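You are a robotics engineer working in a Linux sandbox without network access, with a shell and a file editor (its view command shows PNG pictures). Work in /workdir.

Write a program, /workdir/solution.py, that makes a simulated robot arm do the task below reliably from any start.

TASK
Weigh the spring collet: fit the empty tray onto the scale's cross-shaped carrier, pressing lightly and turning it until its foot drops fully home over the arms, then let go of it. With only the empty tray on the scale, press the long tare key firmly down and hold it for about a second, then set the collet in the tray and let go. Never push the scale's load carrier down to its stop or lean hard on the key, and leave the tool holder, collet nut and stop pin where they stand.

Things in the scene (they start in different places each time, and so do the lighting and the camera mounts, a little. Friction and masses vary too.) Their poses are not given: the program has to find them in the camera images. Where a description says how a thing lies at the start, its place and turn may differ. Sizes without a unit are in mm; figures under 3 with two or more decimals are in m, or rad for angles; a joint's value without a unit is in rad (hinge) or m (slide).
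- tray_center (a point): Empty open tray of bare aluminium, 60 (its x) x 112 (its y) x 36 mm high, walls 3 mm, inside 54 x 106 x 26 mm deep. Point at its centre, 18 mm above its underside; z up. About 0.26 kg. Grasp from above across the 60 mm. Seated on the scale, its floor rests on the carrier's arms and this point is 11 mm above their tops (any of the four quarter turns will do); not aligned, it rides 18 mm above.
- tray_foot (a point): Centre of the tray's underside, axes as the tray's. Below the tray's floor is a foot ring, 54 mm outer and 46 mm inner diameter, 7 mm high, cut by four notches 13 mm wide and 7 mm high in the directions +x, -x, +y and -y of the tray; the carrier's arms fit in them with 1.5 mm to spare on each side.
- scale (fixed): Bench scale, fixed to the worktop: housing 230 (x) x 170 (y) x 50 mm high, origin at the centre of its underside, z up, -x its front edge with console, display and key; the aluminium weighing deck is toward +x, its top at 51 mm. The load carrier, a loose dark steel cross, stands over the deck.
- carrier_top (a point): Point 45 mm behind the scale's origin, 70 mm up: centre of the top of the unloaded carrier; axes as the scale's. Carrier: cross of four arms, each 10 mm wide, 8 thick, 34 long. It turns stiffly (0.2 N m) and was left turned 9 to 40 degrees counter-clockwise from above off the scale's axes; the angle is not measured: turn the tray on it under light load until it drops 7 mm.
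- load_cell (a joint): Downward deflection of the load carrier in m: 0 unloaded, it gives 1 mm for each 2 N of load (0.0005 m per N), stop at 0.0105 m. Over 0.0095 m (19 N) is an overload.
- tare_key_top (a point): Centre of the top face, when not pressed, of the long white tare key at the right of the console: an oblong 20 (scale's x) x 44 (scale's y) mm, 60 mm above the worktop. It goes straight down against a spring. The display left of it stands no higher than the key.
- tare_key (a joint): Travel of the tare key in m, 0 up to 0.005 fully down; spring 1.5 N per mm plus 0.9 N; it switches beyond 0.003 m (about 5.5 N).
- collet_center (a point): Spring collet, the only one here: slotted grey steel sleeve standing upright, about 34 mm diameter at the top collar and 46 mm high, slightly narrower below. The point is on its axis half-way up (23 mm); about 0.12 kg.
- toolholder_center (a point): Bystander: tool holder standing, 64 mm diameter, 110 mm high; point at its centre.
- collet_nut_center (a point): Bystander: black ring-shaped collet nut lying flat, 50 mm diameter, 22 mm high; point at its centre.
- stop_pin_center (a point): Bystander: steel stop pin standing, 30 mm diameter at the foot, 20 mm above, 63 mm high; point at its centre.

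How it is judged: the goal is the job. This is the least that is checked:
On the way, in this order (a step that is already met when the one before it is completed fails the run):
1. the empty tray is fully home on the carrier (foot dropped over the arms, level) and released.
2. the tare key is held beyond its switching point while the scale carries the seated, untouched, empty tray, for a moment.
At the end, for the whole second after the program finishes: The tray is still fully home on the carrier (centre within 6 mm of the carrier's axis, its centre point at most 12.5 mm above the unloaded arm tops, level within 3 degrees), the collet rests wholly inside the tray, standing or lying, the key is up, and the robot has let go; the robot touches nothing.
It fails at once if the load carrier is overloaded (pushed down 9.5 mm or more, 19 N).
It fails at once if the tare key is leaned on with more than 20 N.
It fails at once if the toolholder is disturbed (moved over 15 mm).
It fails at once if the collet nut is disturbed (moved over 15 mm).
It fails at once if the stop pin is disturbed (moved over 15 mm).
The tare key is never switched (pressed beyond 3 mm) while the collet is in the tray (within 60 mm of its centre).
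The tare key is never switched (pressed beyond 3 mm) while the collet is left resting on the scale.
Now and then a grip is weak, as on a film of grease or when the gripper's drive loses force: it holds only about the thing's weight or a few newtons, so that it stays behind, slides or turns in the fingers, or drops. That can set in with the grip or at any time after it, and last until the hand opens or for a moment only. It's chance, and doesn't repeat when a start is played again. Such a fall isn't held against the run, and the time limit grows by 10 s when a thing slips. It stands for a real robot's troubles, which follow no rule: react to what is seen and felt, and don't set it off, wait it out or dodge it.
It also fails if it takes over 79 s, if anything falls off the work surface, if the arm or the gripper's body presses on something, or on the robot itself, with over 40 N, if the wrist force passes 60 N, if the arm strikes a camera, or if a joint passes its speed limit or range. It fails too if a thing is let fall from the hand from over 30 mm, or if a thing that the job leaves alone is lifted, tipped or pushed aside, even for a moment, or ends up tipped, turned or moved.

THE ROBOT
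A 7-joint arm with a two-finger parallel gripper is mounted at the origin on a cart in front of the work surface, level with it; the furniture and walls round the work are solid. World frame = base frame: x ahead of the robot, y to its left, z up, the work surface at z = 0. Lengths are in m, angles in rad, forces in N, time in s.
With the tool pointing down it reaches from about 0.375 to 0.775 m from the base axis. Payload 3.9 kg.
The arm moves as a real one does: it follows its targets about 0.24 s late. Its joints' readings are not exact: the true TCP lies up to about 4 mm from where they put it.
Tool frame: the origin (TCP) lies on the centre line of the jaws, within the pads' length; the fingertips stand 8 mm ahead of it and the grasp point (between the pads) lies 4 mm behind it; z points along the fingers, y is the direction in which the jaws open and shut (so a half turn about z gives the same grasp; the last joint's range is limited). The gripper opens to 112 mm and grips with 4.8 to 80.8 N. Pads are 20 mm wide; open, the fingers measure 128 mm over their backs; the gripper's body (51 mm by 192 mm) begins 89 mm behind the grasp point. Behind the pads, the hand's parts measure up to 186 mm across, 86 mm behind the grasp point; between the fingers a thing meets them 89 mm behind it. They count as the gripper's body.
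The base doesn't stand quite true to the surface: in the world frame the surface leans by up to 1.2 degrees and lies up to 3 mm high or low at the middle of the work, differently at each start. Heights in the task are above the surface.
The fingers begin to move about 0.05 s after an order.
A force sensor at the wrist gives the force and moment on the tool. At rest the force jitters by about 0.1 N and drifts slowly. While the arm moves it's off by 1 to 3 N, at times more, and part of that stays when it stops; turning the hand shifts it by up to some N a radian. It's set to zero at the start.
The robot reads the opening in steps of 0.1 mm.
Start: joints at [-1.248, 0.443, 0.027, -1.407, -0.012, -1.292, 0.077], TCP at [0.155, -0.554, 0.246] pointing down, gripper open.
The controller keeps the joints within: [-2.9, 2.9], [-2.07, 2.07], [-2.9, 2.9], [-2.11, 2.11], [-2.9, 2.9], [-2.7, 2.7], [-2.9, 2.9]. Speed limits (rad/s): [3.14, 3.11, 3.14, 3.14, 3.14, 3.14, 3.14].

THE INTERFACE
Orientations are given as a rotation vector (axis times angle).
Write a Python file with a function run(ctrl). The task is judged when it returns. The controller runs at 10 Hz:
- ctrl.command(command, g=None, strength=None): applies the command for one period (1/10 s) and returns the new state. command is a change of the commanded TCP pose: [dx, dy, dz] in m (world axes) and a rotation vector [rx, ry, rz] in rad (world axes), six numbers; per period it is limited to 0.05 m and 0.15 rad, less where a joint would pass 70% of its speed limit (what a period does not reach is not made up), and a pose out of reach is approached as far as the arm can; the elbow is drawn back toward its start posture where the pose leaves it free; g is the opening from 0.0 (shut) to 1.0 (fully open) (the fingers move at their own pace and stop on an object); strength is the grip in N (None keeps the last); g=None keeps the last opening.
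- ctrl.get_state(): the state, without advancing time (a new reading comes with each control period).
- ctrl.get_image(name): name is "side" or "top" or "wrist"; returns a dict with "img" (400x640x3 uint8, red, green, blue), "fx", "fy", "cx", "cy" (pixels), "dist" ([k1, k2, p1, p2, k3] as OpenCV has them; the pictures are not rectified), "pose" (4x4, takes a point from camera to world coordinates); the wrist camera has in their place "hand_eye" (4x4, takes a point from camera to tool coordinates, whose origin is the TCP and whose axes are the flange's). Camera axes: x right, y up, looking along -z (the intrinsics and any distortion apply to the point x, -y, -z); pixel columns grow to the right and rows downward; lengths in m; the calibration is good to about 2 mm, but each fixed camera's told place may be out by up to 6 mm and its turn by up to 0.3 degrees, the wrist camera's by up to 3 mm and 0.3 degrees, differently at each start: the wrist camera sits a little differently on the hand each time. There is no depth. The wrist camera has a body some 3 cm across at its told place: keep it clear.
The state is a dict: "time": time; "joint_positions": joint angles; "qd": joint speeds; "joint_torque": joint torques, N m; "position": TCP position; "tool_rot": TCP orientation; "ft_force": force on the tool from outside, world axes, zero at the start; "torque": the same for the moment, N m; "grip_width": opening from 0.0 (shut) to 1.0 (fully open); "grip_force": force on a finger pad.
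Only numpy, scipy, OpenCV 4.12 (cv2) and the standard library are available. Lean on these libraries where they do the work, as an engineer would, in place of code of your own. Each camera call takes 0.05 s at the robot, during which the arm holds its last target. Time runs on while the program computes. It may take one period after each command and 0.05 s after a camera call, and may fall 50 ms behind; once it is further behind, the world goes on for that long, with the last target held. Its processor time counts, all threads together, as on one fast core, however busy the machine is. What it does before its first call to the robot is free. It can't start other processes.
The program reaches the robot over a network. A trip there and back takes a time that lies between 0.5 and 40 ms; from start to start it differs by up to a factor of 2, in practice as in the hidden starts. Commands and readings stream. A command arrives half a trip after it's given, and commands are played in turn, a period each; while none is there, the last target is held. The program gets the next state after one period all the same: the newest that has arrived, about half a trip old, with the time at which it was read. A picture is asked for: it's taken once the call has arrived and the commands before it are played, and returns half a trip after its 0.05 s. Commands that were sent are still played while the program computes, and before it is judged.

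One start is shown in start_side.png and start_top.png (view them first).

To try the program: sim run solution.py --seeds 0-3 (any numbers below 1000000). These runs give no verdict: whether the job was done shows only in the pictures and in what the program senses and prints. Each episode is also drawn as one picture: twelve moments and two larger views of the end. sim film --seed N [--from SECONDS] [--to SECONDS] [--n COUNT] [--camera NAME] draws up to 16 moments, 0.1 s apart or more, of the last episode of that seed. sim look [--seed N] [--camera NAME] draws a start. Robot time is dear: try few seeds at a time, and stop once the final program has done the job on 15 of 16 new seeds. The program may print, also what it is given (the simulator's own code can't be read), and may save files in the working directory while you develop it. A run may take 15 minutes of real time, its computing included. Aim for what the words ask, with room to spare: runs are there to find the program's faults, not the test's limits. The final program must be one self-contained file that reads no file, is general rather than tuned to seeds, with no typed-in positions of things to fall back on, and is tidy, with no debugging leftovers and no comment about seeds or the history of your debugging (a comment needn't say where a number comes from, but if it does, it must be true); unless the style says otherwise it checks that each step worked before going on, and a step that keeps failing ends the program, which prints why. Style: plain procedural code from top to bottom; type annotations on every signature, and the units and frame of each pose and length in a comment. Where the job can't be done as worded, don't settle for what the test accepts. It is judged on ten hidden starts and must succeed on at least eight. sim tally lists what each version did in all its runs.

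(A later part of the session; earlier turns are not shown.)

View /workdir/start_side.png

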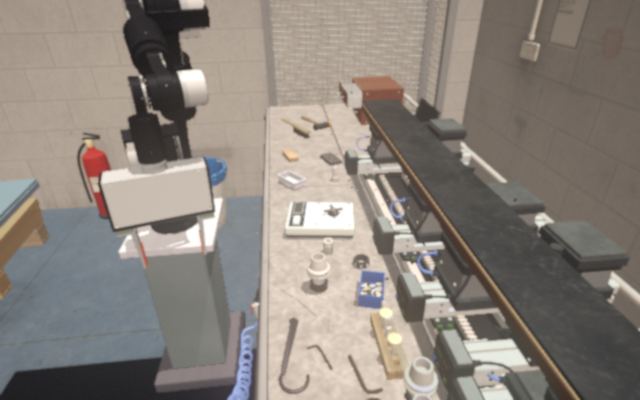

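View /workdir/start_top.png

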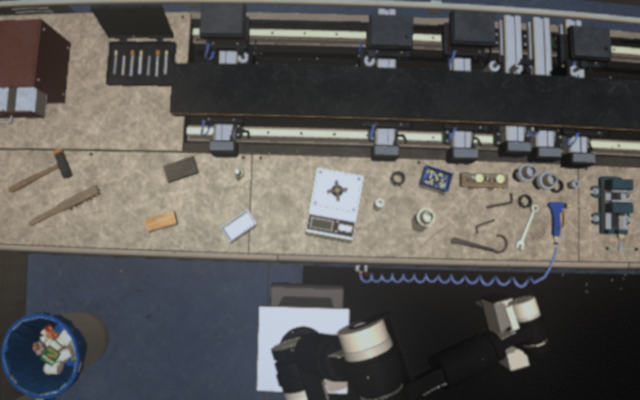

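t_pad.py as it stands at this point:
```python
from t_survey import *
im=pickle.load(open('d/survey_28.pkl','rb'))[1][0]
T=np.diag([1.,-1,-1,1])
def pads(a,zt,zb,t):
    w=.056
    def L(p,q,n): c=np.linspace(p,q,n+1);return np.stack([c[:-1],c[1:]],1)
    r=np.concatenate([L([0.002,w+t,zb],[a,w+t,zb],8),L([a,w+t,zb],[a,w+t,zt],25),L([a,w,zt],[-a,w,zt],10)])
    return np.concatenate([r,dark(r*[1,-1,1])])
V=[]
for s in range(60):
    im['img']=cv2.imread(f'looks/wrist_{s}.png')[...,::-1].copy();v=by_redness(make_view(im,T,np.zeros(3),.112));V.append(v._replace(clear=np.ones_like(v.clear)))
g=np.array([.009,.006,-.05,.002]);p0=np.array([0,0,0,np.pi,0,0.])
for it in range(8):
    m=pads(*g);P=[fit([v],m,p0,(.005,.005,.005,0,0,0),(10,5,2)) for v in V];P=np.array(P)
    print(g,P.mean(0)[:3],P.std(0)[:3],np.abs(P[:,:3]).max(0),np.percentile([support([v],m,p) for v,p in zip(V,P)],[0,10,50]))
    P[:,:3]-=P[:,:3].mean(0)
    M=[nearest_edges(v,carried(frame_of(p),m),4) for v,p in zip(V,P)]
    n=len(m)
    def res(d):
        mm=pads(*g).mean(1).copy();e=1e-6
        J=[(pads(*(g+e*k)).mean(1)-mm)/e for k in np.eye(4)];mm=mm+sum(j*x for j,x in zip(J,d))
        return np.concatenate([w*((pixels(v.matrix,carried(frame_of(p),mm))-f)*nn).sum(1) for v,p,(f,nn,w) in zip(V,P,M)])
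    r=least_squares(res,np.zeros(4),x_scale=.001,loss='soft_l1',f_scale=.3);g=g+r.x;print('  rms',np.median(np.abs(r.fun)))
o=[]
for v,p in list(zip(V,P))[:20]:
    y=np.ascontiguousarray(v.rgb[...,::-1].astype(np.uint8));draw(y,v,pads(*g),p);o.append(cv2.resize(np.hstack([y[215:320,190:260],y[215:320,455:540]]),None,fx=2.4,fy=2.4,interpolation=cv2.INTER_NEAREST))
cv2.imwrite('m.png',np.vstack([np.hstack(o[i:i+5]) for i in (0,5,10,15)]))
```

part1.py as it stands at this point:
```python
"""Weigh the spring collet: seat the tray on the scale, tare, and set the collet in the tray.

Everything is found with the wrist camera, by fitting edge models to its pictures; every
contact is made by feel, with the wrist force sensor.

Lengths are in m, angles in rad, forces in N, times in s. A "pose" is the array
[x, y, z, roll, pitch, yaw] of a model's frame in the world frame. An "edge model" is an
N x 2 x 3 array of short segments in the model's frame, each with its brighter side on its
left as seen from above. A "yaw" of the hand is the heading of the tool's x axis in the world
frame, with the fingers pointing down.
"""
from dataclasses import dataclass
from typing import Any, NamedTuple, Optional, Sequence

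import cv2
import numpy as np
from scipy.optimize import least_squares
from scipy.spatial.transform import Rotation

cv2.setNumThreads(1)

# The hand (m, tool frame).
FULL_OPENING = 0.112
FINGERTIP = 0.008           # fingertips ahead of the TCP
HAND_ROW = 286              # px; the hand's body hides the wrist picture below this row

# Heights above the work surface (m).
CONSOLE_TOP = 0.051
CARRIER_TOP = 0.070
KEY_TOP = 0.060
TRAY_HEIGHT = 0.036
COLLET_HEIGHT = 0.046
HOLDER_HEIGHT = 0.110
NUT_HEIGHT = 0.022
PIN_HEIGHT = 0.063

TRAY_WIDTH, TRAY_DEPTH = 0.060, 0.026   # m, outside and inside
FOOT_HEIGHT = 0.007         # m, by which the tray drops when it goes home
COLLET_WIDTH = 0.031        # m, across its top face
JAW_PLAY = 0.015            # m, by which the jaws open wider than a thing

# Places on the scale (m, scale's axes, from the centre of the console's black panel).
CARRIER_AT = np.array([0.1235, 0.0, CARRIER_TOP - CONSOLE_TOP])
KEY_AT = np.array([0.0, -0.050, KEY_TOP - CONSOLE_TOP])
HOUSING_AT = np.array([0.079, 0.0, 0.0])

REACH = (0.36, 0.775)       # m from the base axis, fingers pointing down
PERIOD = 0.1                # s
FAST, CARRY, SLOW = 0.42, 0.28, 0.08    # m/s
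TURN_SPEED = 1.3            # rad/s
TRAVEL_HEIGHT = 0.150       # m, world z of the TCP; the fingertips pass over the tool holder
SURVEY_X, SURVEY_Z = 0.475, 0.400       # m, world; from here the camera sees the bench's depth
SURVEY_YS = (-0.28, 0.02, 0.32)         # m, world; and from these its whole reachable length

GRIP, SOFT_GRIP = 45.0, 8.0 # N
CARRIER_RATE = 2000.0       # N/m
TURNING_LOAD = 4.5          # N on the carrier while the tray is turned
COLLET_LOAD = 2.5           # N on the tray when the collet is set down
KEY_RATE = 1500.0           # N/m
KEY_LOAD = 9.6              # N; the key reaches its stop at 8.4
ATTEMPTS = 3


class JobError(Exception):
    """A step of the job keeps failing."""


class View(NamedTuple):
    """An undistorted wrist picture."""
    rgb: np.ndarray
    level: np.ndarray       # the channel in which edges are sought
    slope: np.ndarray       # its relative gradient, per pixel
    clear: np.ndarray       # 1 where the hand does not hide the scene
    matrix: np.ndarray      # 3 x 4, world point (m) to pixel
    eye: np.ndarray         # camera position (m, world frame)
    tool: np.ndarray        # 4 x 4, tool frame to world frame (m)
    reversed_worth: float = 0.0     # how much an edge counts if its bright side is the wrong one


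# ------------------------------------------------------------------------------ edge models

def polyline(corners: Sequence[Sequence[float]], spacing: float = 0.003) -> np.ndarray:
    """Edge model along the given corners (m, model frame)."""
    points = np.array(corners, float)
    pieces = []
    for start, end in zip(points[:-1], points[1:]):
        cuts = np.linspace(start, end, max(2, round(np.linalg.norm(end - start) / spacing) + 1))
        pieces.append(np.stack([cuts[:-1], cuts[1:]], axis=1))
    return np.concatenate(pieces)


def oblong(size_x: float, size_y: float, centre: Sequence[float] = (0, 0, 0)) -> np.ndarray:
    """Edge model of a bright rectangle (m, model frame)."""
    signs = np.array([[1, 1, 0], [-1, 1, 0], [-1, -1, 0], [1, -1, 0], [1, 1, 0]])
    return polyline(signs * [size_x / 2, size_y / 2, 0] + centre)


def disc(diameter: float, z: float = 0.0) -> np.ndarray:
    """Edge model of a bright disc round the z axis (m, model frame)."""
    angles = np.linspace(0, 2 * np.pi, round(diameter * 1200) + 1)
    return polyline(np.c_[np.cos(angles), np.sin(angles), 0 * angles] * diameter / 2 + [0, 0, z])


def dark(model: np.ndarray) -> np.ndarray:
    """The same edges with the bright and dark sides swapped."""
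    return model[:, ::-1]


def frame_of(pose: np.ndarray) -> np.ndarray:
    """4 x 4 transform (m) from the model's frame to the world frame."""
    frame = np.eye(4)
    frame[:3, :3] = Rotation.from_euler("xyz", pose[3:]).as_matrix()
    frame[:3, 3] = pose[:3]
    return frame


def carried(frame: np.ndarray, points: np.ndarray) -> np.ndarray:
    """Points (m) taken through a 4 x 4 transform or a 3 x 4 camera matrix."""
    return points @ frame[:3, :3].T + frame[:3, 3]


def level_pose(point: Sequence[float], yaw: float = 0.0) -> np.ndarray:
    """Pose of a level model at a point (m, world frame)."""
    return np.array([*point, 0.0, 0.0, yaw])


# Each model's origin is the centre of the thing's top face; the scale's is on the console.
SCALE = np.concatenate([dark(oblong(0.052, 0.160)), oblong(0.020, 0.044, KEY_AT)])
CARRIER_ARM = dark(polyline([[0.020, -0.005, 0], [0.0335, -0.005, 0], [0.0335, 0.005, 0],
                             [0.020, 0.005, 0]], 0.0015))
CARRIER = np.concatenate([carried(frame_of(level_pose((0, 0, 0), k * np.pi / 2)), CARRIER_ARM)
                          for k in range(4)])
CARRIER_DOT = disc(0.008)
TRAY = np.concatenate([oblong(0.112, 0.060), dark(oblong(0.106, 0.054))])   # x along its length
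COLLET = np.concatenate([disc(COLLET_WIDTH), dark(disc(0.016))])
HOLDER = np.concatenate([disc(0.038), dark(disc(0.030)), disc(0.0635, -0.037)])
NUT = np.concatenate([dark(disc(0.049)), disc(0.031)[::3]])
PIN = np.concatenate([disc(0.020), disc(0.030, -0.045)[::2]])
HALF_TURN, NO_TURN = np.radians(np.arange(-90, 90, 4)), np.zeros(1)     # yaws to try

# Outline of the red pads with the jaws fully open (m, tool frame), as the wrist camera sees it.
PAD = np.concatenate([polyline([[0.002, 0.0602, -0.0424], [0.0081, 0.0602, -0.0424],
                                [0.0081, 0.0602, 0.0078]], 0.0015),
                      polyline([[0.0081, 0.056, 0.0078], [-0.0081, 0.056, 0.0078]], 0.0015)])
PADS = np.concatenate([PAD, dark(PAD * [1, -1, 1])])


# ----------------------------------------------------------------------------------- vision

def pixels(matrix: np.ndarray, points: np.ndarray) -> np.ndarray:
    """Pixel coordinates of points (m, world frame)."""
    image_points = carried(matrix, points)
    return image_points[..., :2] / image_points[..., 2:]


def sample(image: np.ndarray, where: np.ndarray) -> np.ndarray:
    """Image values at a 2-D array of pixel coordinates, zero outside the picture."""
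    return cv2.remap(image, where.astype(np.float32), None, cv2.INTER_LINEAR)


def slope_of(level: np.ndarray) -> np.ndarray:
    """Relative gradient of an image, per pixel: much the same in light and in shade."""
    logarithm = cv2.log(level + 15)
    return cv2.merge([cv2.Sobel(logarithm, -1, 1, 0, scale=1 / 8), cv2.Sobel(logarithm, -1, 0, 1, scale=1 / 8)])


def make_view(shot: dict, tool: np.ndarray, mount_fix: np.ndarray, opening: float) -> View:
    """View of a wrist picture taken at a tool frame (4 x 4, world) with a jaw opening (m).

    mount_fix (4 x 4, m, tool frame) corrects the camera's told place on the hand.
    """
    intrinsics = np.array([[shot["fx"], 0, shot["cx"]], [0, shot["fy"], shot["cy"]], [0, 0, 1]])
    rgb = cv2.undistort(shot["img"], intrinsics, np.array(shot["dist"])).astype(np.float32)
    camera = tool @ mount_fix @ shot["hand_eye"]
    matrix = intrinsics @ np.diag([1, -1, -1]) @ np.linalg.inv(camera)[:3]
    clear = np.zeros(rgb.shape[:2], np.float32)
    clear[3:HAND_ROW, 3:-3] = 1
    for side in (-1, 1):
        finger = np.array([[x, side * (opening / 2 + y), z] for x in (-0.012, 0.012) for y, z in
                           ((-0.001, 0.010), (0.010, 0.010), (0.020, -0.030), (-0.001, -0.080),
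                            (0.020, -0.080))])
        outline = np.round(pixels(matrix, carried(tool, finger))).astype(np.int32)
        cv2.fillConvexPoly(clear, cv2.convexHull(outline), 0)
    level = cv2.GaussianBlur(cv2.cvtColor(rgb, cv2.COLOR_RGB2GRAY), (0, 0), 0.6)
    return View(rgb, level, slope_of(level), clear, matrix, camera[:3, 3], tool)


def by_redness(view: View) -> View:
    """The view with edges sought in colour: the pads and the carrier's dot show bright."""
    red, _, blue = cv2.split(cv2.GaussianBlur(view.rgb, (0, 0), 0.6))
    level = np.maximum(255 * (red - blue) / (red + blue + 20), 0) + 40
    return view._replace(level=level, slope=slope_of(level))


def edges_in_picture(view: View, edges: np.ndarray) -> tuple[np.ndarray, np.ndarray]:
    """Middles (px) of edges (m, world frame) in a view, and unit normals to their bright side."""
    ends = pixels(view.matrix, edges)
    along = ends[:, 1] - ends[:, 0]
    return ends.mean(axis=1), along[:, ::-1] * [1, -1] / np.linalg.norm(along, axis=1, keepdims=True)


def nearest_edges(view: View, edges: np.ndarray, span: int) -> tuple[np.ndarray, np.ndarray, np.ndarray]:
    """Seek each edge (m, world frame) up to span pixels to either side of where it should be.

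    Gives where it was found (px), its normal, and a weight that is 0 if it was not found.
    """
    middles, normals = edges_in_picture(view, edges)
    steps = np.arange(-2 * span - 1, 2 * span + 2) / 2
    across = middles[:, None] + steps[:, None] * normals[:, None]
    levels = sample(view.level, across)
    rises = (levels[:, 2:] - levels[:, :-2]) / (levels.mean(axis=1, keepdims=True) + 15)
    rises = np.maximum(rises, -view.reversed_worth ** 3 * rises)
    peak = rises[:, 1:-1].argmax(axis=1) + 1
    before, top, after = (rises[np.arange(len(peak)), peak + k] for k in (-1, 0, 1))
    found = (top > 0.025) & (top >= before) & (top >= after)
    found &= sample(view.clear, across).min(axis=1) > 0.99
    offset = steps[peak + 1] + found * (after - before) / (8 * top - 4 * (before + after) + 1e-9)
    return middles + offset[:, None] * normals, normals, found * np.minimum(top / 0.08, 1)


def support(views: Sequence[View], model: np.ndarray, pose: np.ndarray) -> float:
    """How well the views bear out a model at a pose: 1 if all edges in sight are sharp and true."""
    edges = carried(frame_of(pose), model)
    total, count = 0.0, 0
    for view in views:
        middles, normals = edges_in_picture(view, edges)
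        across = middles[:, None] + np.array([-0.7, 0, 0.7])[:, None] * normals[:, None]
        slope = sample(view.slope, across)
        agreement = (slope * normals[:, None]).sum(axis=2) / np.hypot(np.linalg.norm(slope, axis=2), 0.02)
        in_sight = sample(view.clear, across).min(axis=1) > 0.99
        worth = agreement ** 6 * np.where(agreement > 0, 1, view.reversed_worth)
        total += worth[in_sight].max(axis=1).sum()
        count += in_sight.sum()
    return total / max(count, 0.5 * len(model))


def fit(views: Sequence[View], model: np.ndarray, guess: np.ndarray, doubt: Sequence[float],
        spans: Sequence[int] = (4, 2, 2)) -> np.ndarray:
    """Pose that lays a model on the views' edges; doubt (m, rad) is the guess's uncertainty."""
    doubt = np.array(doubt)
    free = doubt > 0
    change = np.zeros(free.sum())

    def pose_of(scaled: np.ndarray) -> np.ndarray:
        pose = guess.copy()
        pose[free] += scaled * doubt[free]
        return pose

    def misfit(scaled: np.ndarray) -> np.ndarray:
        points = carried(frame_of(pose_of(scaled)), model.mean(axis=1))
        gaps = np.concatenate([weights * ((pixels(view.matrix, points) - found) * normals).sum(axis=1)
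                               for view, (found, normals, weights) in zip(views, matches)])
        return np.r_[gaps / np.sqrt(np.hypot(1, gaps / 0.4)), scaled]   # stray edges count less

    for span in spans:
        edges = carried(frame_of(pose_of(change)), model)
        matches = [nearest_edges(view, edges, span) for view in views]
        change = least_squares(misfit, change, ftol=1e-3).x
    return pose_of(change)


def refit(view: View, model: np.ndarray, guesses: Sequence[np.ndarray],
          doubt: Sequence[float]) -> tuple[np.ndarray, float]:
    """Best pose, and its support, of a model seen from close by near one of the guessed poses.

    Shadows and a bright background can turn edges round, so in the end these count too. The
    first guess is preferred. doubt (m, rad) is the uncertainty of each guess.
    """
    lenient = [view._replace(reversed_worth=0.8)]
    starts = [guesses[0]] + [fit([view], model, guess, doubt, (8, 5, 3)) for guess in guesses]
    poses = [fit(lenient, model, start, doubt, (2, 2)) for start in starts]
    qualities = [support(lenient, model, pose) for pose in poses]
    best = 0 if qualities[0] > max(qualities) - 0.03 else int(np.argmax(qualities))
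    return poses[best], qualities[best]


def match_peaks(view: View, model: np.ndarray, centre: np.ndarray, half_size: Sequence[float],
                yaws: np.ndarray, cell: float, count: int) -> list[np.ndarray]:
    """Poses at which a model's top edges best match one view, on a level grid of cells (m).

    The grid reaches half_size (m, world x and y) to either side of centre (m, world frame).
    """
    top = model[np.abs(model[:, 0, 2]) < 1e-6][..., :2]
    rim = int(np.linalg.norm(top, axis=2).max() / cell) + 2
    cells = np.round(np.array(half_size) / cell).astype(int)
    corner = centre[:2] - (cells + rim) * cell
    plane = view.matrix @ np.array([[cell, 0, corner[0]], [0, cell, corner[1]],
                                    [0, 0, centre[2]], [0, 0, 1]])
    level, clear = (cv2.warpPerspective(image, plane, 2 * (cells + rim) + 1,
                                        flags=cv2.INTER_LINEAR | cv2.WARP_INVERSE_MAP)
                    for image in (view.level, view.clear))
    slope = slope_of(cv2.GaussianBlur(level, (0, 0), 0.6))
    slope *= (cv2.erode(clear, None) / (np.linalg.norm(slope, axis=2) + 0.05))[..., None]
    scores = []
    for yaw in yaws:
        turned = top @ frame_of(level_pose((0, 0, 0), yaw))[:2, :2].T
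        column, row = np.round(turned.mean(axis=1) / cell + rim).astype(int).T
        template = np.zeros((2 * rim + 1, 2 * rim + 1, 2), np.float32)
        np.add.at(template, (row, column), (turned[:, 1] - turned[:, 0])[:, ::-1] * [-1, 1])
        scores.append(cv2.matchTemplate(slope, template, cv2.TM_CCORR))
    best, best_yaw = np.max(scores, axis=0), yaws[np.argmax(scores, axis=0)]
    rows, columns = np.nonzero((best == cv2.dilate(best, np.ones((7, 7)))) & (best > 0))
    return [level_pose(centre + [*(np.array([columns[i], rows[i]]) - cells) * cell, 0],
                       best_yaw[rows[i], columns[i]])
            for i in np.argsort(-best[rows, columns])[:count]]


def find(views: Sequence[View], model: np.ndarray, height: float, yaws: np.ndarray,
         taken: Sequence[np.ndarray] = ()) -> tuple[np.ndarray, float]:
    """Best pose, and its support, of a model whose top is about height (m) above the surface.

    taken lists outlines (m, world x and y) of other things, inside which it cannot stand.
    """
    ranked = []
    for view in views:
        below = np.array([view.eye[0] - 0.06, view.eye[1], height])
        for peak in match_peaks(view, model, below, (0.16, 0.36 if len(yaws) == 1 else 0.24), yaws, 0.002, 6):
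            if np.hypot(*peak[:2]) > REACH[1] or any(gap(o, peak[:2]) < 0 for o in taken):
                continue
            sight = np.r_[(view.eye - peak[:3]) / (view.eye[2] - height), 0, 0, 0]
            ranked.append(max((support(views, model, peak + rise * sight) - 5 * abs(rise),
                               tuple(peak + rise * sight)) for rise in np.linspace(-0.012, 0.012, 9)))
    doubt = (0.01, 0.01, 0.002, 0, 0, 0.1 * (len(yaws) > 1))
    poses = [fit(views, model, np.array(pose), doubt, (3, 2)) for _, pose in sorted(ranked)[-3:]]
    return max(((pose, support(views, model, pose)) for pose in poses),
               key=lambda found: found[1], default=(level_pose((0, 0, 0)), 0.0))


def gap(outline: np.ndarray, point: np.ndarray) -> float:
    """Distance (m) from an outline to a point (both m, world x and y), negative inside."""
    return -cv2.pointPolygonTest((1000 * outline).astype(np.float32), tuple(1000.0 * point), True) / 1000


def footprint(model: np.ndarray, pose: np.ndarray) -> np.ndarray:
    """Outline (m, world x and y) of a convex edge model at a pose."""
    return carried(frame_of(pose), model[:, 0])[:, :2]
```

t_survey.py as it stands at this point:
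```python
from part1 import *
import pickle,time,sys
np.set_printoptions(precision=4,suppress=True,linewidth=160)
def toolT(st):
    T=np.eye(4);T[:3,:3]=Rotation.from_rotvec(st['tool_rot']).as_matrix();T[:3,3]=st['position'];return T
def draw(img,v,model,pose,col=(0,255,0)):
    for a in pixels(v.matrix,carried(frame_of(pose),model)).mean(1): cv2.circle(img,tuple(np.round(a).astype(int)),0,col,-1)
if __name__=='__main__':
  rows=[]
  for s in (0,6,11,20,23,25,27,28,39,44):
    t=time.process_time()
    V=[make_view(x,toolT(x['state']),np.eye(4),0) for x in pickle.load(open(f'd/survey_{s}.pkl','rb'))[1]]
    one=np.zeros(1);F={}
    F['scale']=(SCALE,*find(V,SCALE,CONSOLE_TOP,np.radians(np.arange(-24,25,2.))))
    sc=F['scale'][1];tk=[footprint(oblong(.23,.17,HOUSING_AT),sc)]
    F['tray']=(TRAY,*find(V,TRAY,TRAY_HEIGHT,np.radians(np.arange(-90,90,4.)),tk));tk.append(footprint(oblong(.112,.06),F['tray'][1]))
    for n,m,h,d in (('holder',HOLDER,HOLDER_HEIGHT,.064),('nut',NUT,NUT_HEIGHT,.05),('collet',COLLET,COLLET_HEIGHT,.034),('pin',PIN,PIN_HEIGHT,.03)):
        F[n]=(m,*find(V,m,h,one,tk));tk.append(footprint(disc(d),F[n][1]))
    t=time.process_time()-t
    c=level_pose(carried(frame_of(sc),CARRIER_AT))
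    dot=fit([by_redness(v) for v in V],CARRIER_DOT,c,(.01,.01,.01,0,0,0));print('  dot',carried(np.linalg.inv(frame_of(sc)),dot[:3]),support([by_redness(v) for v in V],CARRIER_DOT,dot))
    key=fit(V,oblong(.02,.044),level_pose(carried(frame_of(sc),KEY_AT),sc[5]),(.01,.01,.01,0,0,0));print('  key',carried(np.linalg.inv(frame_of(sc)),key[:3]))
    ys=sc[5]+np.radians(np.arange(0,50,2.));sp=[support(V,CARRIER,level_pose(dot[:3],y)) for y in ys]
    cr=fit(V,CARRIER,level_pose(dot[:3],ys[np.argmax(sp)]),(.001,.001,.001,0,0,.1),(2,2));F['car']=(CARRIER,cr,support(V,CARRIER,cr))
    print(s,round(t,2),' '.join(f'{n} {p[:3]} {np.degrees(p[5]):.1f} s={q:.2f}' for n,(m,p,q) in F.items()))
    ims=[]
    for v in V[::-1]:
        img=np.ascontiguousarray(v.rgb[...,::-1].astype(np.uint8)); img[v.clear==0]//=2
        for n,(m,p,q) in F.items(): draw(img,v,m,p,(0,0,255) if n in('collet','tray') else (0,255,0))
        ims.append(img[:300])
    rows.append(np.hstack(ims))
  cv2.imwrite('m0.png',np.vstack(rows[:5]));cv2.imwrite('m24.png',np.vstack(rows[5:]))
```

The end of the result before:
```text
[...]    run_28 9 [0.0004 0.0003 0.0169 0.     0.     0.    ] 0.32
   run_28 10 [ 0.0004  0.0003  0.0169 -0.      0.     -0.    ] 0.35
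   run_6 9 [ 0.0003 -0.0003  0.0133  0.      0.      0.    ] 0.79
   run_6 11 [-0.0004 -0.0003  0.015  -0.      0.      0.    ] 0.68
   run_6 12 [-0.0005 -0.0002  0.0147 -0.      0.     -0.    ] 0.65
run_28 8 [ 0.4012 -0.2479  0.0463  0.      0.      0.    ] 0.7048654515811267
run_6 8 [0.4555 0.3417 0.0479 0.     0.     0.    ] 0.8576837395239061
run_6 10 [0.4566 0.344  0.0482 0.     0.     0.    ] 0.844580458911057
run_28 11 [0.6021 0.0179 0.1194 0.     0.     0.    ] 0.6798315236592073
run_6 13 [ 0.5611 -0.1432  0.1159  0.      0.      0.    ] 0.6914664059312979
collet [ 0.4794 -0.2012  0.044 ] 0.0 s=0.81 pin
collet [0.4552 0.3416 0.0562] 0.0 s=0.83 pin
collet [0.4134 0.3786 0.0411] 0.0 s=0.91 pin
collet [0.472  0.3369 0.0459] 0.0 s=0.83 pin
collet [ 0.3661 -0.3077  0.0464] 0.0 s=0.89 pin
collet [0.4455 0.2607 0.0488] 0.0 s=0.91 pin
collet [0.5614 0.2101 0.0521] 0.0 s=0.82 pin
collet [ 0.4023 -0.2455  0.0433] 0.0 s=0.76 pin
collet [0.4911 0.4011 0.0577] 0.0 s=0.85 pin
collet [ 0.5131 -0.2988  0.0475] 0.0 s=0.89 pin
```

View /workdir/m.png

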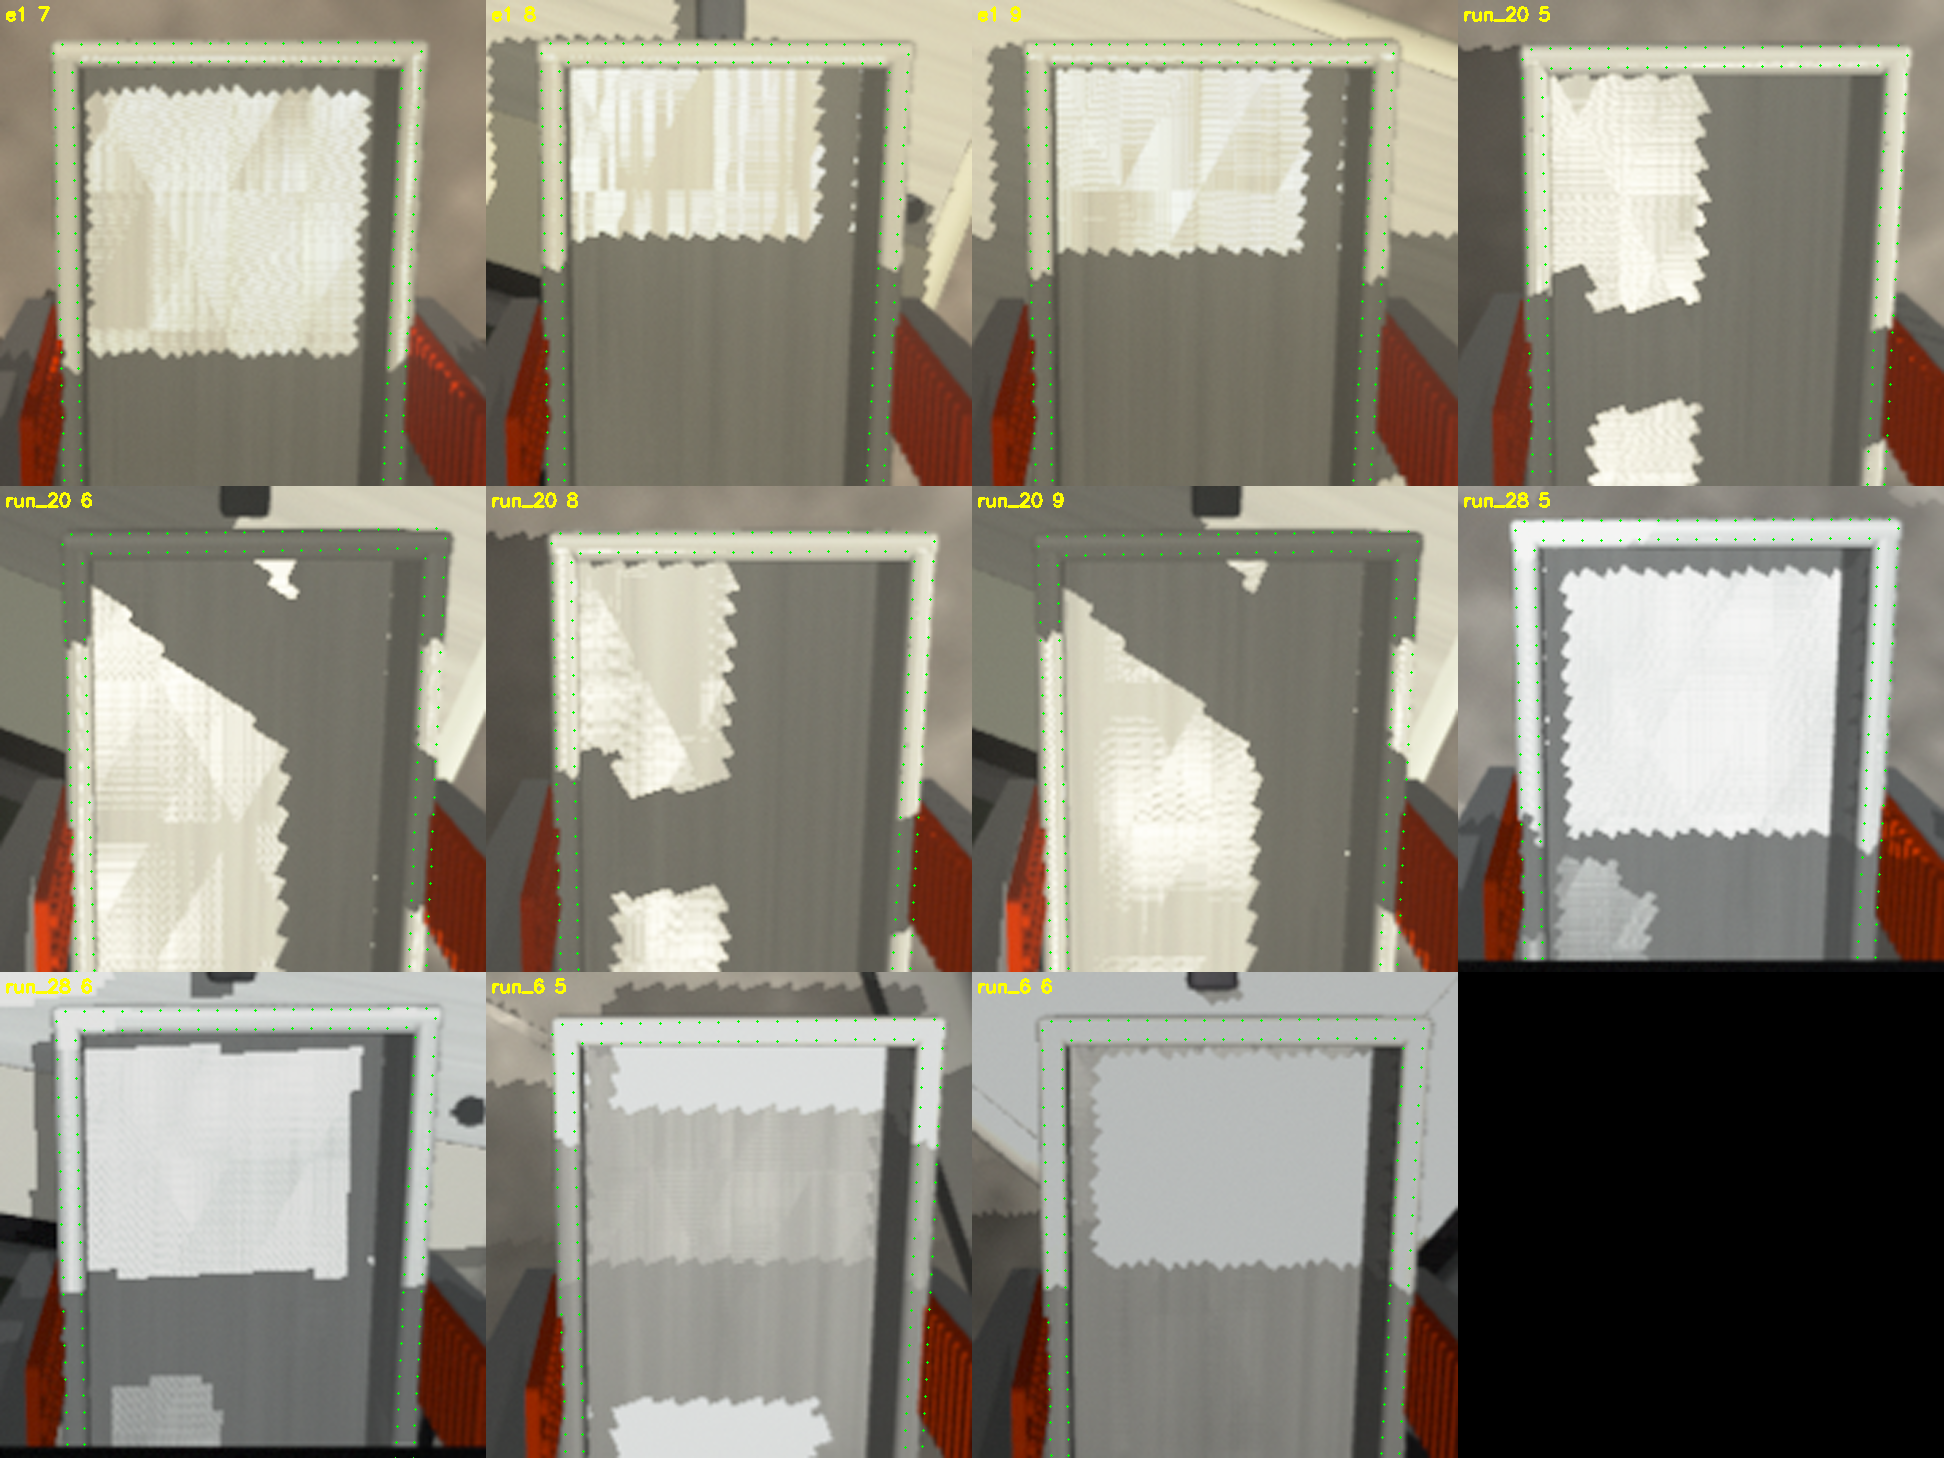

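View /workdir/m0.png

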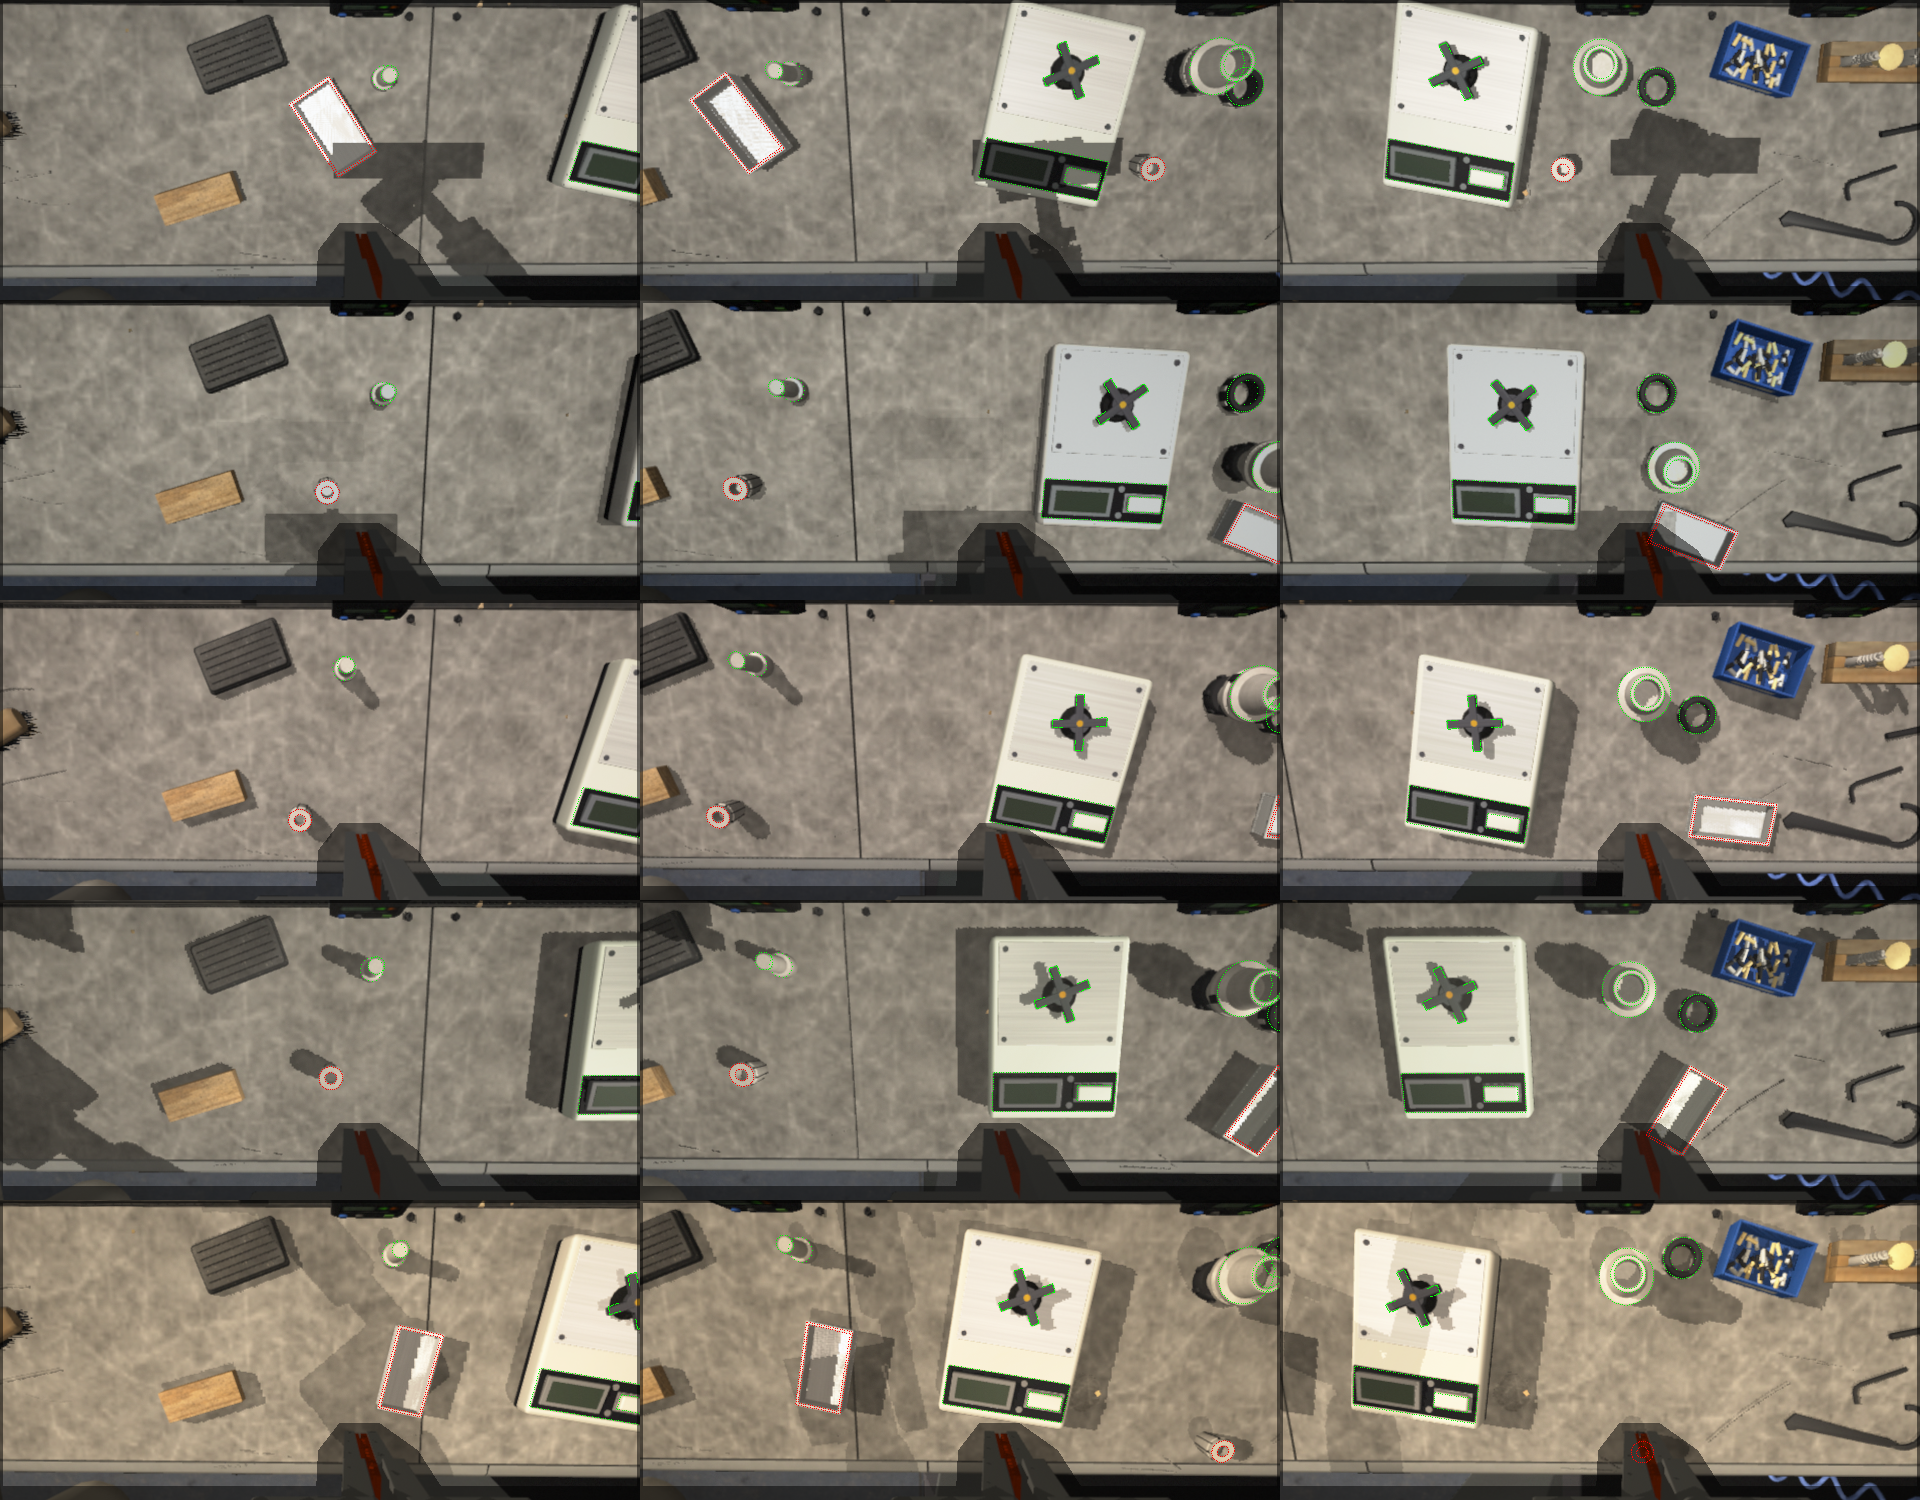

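```bash
cd /workdir; cat > t_pad.py <<'E'
exec(open('off.py').read())
im=pickle.load(open('d/survey_28.pkl','rb'))[1][0]
def pad(a,zt,zb,t):
    w=.056
    def L(p,q,n): c=np.linspace(p,q,n+1);return np.stack([c[:-1],c[1:]],1)
    return np.concatenate([L([0.002,w+t,zb],[a,w+t,zb],4),L([a,w+t,zb],[a,w+t,.0078],33),L([a,w,zt],[-a,w,zt],11)])
def pads(g): return np.concatenate([pad(*g[:3],.0042),dark(pad(*g[3:],.0042)*[1,-1,1])])
V=[]
for s in range(60):
    im['img']=cv2.imread(f'looks/wrist_{s}.png')[...,::-1].copy();v=by_redness(make_view(im,FL,np.eye(4),.112));V.append(v._replace(clear=np.ones_like(v.clear)))
g=np.array([.0081,.0078,-.0424]*2);p0=pose_of_frame(FL)
for it in range(5):
    m=pads(g);P=np.array([fit([v],m,p0,(.005,.005,.005,0,0,.01),(10,5,2)) for v in V])
    print(np.round(g*1000,2),(P-p0).mean(0),P.std(0),np.percentile([support([v],m,p) for v,p in zip(V,P)],[0,50]))
    P-=(P-p0).mean(0)
    M=[nearest_edges(v,carried(frame_of(p),m),4) for v,p in zip(V,P)]
    res=lambda d:np.concatenate([w*((pixels(v.matrix,carried(frame_of(p),pads(g+d).mean(1)))-f)*nn).sum(1) for v,p,(f,nn,w) in zip(V,P,M)])
    r=least_squares(res,np.zeros(6),x_scale=.001,loss='soft_l1',f_scale=.3);g=g+r.x
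E
python3 t_pad.py
```

```text
[  8.1   7.8 -42.4   8.1   7.8 -42.4] [-0.0002  0.0006  0.0012  0.      0.      0.0121] [0.0014 0.0011 0.0014 0.     0.     0.0027] [0.9385 0.9484]
[  8.13   8.16 -42.42   8.1    1.96 -42.39] [-0.      0.      0.      0.      0.      0.0004] [0.0014 0.0011 0.0014 0.     0.     0.0021] [0.955 0.965]
[  8.13   8.17 -42.42   8.1    1.77 -42.55] [ 0.     -0.     -0.      0.      0.     -0.0001] [0.0014 0.0011 0.0014 0.     0.     0.0021] [0.9549 0.9646]
[  8.13   8.17 -42.42   8.1    1.72 -42.53] [ 0.     -0.     -0.      0.      0.     -0.0001] [0.0014 0.0011 0.0014 0.     0.     0.0021] [0.9546 0.9642]
[  8.13   8.17 -42.41   8.1    1.7  -42.53] [ 0.     -0.      0.      0.      0.     -0.0001] [0.0014 0.0011 0.0014 0.     0.     0.0021] [0.9545 0.9639]
```

```bash
cd /workdir; python3 - <<'E'
s=open('part1.py').read()
a=s.index('PAD = np.conc');b=s.index('\n\n# ------',a)
s=s[:a]+'''PADS = np.concatenate([polyline(corners, 0.0015) for corners in (
    [[0.002, 0.0602, -0.0424], [0.0081, 0.0602, -0.0424], [0.0081, 0.0602, 0.0078]],
    [[0.0081, 0.056, 0.0082], [-0.0081, 0.056, 0.0082]],
    [[0.0081, -0.0602, 0.0078], [0.0081, -0.0602, -0.0425], [0.002, -0.0602, -0.0425]],
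    [[-0.0081, -0.056, 0.0017], [0.0081, -0.056, 0.0017]])])
'''+s[b:]
s=s.replace('dark(oblong(0.106, 0.054))','dark(oblong(0.104, 0.052))')
s=s.replace('[0.0335, -0.005, 0], [0.0335, 0.005, 0]','[0.0338, -0.005, 0], [0.0338, 0.005, 0]')
s=s.replace('GRIP, SOFT_GRIP = 45.0, 8.0 # N','GRIP, SOFT_GRIP = 40.0, 10.0    # N')
open('part1.py','w').write(s)
E
cat > t.py <<'E'
exec(open('off.py').read())
o=[]
for f,idx,z in (('e1',(7,8,9),.009),('run_20',(5,6,8,9),.0134),('run_28',(5,6),.0132),('run_6',(5,6),.0139)):
    l,V,fix=load(f'd/{f}.pkl');print(f,pose_of_frame(fix))
    for i in idx:
        v=V[i];g=pose_of_frame(v.tool@FL@frame_of(level_pose((0,0,z))));r=[]
        for d in (.1,0):
            p,q=refit(v,TRAY,[g],(.01,.01,.01,0,d,.01));r+=[pose_of_frame(FL@np.linalg.inv(v.tool)@frame_of(p)),round(q,2)]
        print('  ',i,z,*r)
for f,i,g in (('e1',4,(.4503,-.2006,.038,0,0,-.87)),('run_20',4,(.4215,-.3685,.04,0,0,-.53)),('run_28',4,(.5577,.3834,.04,0,0,-1.027)),('run_6',4,(.3848,-.3792,.04,0,0,-1.95)),('e1',10,(.5823,.0593,.098,0,0,.49)),('run_28',7,(.602,.018,.1,0,0,-.04)),('run_6',7,(.561,-.143,.098,0,0,-.92))):
    l,V,fix=load(f'd/{f}.pkl');v=V[i];t=time.time()
    print(f,i,*refit(v,TRAY,[np.array(g)],(.01,.01,.01,0,0,.1)),*refit(v,TRAY,[np.array(g)],(.01,.01,.01,.1,.1,.1)),round(time.time()-t,3))
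for f,i,g in (('e1',8,(.5827,.0592,.07,0,0,.49)),('run_28',6,(.6026,.018,.072,0,0,-.02)),('run_6',6,(.5625,-.145,.07,0,0,-.93))):
    l,V,fix=load(f'd/{f}.pkl');print(f,locate_carrier([V[i]],np.array(g)))
E
python3 t.py;  python3 t_survey.py | grep -o 'tray.*holder'
```

```text
e1 [0.0012 0.0019 0.0003 0.     0.     0.0023]
   7 0.009 [ 0.002   0.0007  0.0088 -0.      0.0242 -0.0017] 0.8 [ 0.002   0.0007  0.0079 -0.      0.     -0.0005] 0.81
   8 0.009 [ 0.002   0.0007  0.0089  0.      0.0073 -0.0007] 0.68 [ 0.0019  0.0006  0.0085 -0.      0.      0.0011] 0.69
   9 0.009 [ 0.0015  0.0007  0.0089 -0.      0.0111 -0.0005] 0.68 [ 0.0016  0.0006  0.0086 -0.      0.     -0.    ] 0.68
run_20 [-0.     -0.0003  0.0008  0.      0.      0.0022]
   5 0.0134 [ 0.0003  0.0006  0.0137 -0.     -0.0042 -0.0029] 0.7 [ 0.0003  0.0006  0.0139 -0.     -0.     -0.0029] 0.7
   6 0.0134 [0.0004 0.0001 0.0144 0.     0.0312 0.0071] 0.5 [ 0.0004  0.0001  0.0132  0.     -0.      0.007 ] 0.5
   8 0.0134 [ 0.0001  0.0005  0.013  -0.      0.0036 -0.0025] 0.7 [ 0.0002  0.0006  0.0129 -0.     -0.     -0.0027] 0.7
   9 0.0134 [-0.      0.0005  0.0162  0.      0.0701  0.0041] 0.51 [-0.0001  0.0004  0.0129  0.      0.      0.0065] 0.52
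run_28 [-0.0015  0.001  -0.0011 -0.     -0.     -0.0009]
   5 0.0132 [0.0007 0.0008 0.015  0.     0.0014 0.0026] 0.77 [ 0.0007  0.0008  0.0149  0.     -0.      0.0026] 0.77
   6 0.0132 [ 0.0004  0.0003  0.0132 -0.     -0.0035  0.001 ] 0.7 [ 0.0004  0.0003  0.0133 -0.      0.      0.0009] 0.7
run_6 [ 0.0003 -0.0011  0.0022  0.      0.      0.0027]
   5 0.0139 [ 0.0008  0.0008  0.0142 -0.      0.0059 -0.0009] 0.73 [ 0.0008  0.0008  0.0139 -0.      0.     -0.0008] 0.73
   6 0.0139 [ 0.0007  0.0009  0.0144 -0.      0.021  -0.0032] 0.64 [ 0.0007  0.001   0.0137 -0.      0.     -0.0032] 0.64
e1 4 [ 0.4505 -0.2006  0.0419  0.      0.     -0.8693] 0.9159006600957166 [ 0.4506 -0.2008  0.0418  0.0145  0.0192 -0.8708] 0.9154339066294187 0.03
run_20 4 [ 0.4221 -0.369   0.0443  0.      0.     -0.5321] 0.8355914980503557 [ 0.4221 -0.369   0.0438  0.0039  0.011  -0.5322] 0.8352475983448546 0.032
run_28 4 [ 0.5585  0.3831  0.0446  0.      0.     -1.023 ] 0.9197035815181298 [ 0.5583  0.383   0.043   0.0132  0.0345 -1.0255] 0.919398937490472 0.031
run_6 4 [ 0.385  -0.3796  0.0443  0.      0.     -1.9524] 0.8459859606934453 [ 0.3849 -0.3795  0.0433 -0.0008  0.0237 -1.9551] 0.8518325386327008 0.034
e1 10 [0.5824 0.0593 0.1009 0.     0.     0.4839] 0.6376712519258648 [0.5831 0.0592 0.1005 0.0621 0.043  0.4785] 0.6405541748799845 0.032
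run_28 7 [ 0.6023  0.0187  0.1064  0.      0.     -0.0408] 0.7722319677105313 [ 0.6023  0.0187  0.1065  0.0182 -0.0008 -0.0406] 0.7724961644981317 0.034
run_6 7 [ 0.5615 -0.1433  0.1026  0.      0.     -0.9222] 0.6838895642452659 [ 0.5614 -0.1433  0.1027  0.0271 -0.001  -0.922 ] 0.6840111137588785 0.031
e1 (array([0.5831, 0.0589, 0.0681, 0.    , 0.    , 0.4954]), np.float64(0.7997785398108062))
run_28 (array([ 0.6027,  0.0185,  0.073 ,  0.    ,  0.    , -0.0171]), np.float64(0.9048155654734877))
run_6 (array([ 0.5623, -0.1457,  0.0703,  0.    ,  0.    , -0.9351]), np.float64(0.8877377648150857))
tray [0.5369 0.3335 0.0483] 33.8 s=0.77 holder
tray [0.6191 0.4546 0.024 ] -70.4 s=0.43 holder
tray [ 0.4089 -0.4301  0.0403] 83.5 s=0.86 holder
tray [ 0.421  -0.3676  0.0372] -30.3 s=0.65 holder
tray [0.4789 0.2316 0.0402] -12.4 s=0.81 holder
tray [ 0.4888 -0.2535  0.035 ] -1.7 s=0.81 holder
tray [ 0.4502 -0.2347  0.0342] -71.3 s=0.73 holder
tray [0.5597 0.3845 0.0438] -58.6 s=0.78 holder
tray [ 0.4029 -0.2248  0.0303] -34.5 s=0.74 holder
tray [0.5448 0.2827 0.0341] 32.9 s=0.85 holder
```

```bash
cd /workdir; cat > t.py <<'E'
exec(open('off.py').read())
def L(sx,sy):
    c=np.array([[1,1,0],[-1,1,0],[-1,-1,0],[1,-1,0],[1,1,0]])*[sx/2,sy/2,0];o=[]
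    for a,b,n in zip(c[:-1],c[1:],(36,19,36,19)): k=np.linspace(a,b,n+1);o.append(np.stack([k[:-1],k[1:]],1))
    return np.concatenate(o)
D=[]
for f,g,i,tg in (('e1',(.4503,-.2006,.038,0,0,-.87),7,14.3),('run_20',(.4215,-.3685,.04,0,0,-.53),5,12.3),('run_28',(.5577,.3834,.04,0,0,-1.027),5,11.1),('run_6',(.3848,-.3792,.04,0,0,-1.95),5,12.6)):
    l,V,fix=load(f'd/{f}.pkl');zg=min(l,key=lambda x:abs(x['time']-tg))['position'][2];D.append((V[4],np.array(g),V[i],zg))
for ol,ow,il,iw in ((112,60,106,54),(112,60,104,52),(113,61,105,53),(112.6,60.6,104.6,52.6),(113,60.6,105,52.6),(113.4,61,105.4,53),(113,60.4,105.4,52.4)):
    m=np.concatenate([L(ol/1e3,ow/1e3),dark(L(il/1e3,iw/1e3))]);r=[]
    for v,g,h,zg in D:
        p,q=refit(v,m,[g],(.01,.01,.01,0,0,.1));p2,q2=refit(h,m,[pose_of_frame(h.tool@FL@frame_of(level_pose((0,0,.012))))],(.01,.01,.01,0,0,.01))
        H=FL@np.linalg.inv(h.tool)@frame_of(p2);r.append([(p[2]-zg)*1e3,H[2,3]*1e3,H[0,3]*1e3,H[1,3]*1e3,q,q2])
    print((ol,ow,il,iw),np.round(np.array(r).T,2).tolist())
print('contact-derived rim above TCP: 9.0, ?, 11-13.6, 13.3-14.1')
E
python3 t.py
cat > t2.py <<'E'
exec(open('off.py').read())
S={s:[make_view(x,tool_frame(x['state']),np.eye(4),0) for x in pickle.load(open(f'd/survey_{s}.pkl','rb'))[1]] for s in (0,6,11,20,23,25,27,28,39,44)}
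truth={0:(.5369,.3335),6:(.383,-.378),11:(.408,-.431),20:(.421,-.367),23:(.479,.231),25:(.489,-.254),27:(.45,-.235),28:(.56,.384),39:(.403,-.225),44:(.545,.283)}
import inspect
src=open('part1.py').read();a=src.index('def match_peaks(');b=src.index('def find(');mp=src[a:b]
mp=mp.replace('''    return [level_pose''','''    global SC; SC=np.sort(best[rows,columns])[::-1]
    return [level_pose''')
free=mp.replace('''    scores = []''','''    z=slope[...,0]+1j*slope[...,1];z=z*z/(np.abs(z)+1e-9);slope=np.dstack([z.real,z.imag]).astype(np.float32);scores=[]''').replace('''np.add.at(template, (row, column), (turned[:, 1] - turned[:, 0])[:, ::-1] * [-1, 1])''','''d=(turned[:, 1] - turned[:, 0])@[1,1j];d=-d*d/np.abs(d);np.add.at(template,(row,column),np.c_[d.real,d.imag])''')
for name,code,m,cell,st in (('both',mp,TRAY,.002,4),('outer',mp,oblong(.113,.061),.002,4),('outer3',mp,oblong(.113,.061),.003,5),('free',free,TRAY,.002,4),('free3',free,TRAY,.003,5)):
    exec(code);r=[];t=time.time()
    for s,V in S.items():
        b=(99,0)
        for v in V:
            P=match_peaks(v,m,np.array([v.eye[0]-.06,v.eye[1],.036]),(.16,.24),np.radians(np.arange(-90,90,st)),cell,40);d=np.array([np.hypot(*(p[:2]-truth[s])) for p in P])
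            if (d<.008).any(): k=np.argmax(d<.008);b=min(b,(int(k),-round(float(SC[k]/SC[np.argmax(d>.04)]),2)))
        r.append(b)
    print(name,r,round((time.time()-t)/10,2))
E
python3 t2.py
```

```text
(112, 60, 106, 54) [[8.39, 13.26, 14.43, 14.82], [4.62, 12.57, 12.54, 11.79], [1.46, 0.2, 0.53, 0.61], [0.71, 0.51, 0.17, 0.2], [0.92, 0.84, 0.92, 0.82], [0.76, 0.65, 0.73, 0.64]]
(112, 60, 104, 52) [[12.51, 16.07, 18.51, 18.37], [7.98, 13.86, 14.87, 13.37], [2.03, 0.32, 0.7, 0.83], [0.7, 0.59, 0.72, 0.62], [0.92, 0.83, 0.92, 0.84], [0.83, 0.69, 0.77, 0.78]]
(113, 61, 105, 53) [[9.39, 12.82, 15.1, 15.09], [4.87, 11.16, 11.83, 11.01], [1.32, -0.38, 0.01, 0.19], [0.44, 0.27, 0.45, 0.53], [0.91, 0.84, 0.92, 0.84], [0.82, 0.7, 0.78, 0.74]]
(112.6, 60.6, 104.6, 52.6) [[10.66, 14.06, 16.62, 16.35], [6.15, 12.22, 13.13, 12.12], [1.61, -0.1, 0.29, 0.46], [0.53, 0.41, 0.58, 0.63], [0.92, 0.84, 0.92, 0.83], [0.83, 0.7, 0.78, 0.74]]
(113, 60.6, 105, 52.6) [[9.83, 13.3, 15.85, 15.64], [6.12, 12.27, 13.11, 12.14], [1.41, -0.3, 0.09, 0.26], [0.54, 0.42, 0.58, 0.63], [0.92, 0.84, 0.92, 0.84], [0.84, 0.7, 0.76, 0.74]]
(113.4, 61, 105.4, 53) [[8.54, 11.99, 14.47, 14.39], [4.88, 11.14, 11.8, 11.0], [1.12, -0.58, -0.19, -0.01], [0.44, 0.28, 0.45, 0.53], [0.92, 0.84, 0.92, 0.83], [0.82, 0.7, 0.78, 0.74]]
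(113, 60.4, 105.4, 52.4) [[9.72, 13.37, 15.75, 15.65], [6.72, 12.95, 13.68, 12.72], [1.38, -0.3, 0.03, 0.25], [0.63, 0.46, 0.65, 0.66], [0.92, 0.84, 0.92, 0.84], [0.82, 0.7, 0.77, 0.71]]
contact-derived rim above TCP: 9.0, ?, 11-13.6, 13.3-14.1
both [(1, -0.96), (6, -0.84), (0, -1.61), (0, -1.34), (0, -1.47), (0, -1.47), (0, -1.9), (0, -1.09), (0, -1.6), (0, -1.87)] 0.53
outer [(0, -1.53), (10, -0.82), (0, -1.37), (0, -1.01), (0, -1.53), (0, -1.66), (0, -1.33), (0, -1.56), (0, -1.38), (0, -1.72)] 0.5
outer3 [(0, -1.44), (16, -0.73), (0, -1.12), (2, -0.98), (0, -1.4), (0, -1.44), (99, 0), (0, -1.22), (0, -1.28), (0, -1.58)] 0.24
free [(1, -0.96), (13, -0.55), (1, -0.95), (3, -0.84), (0, -1.04), (1, -1.0), (0, -1.06), (1, -0.98), (0, -1.07), (0, -1.0)] 0.5
free3 [(1, -0.83), (12, -0.54), (1, -0.88), (3, -0.81), (0, -1.07), (1, -0.86), (1, -0.86), (1, -0.83), (0, -1.02), (1, -0.92)] 0.24
```

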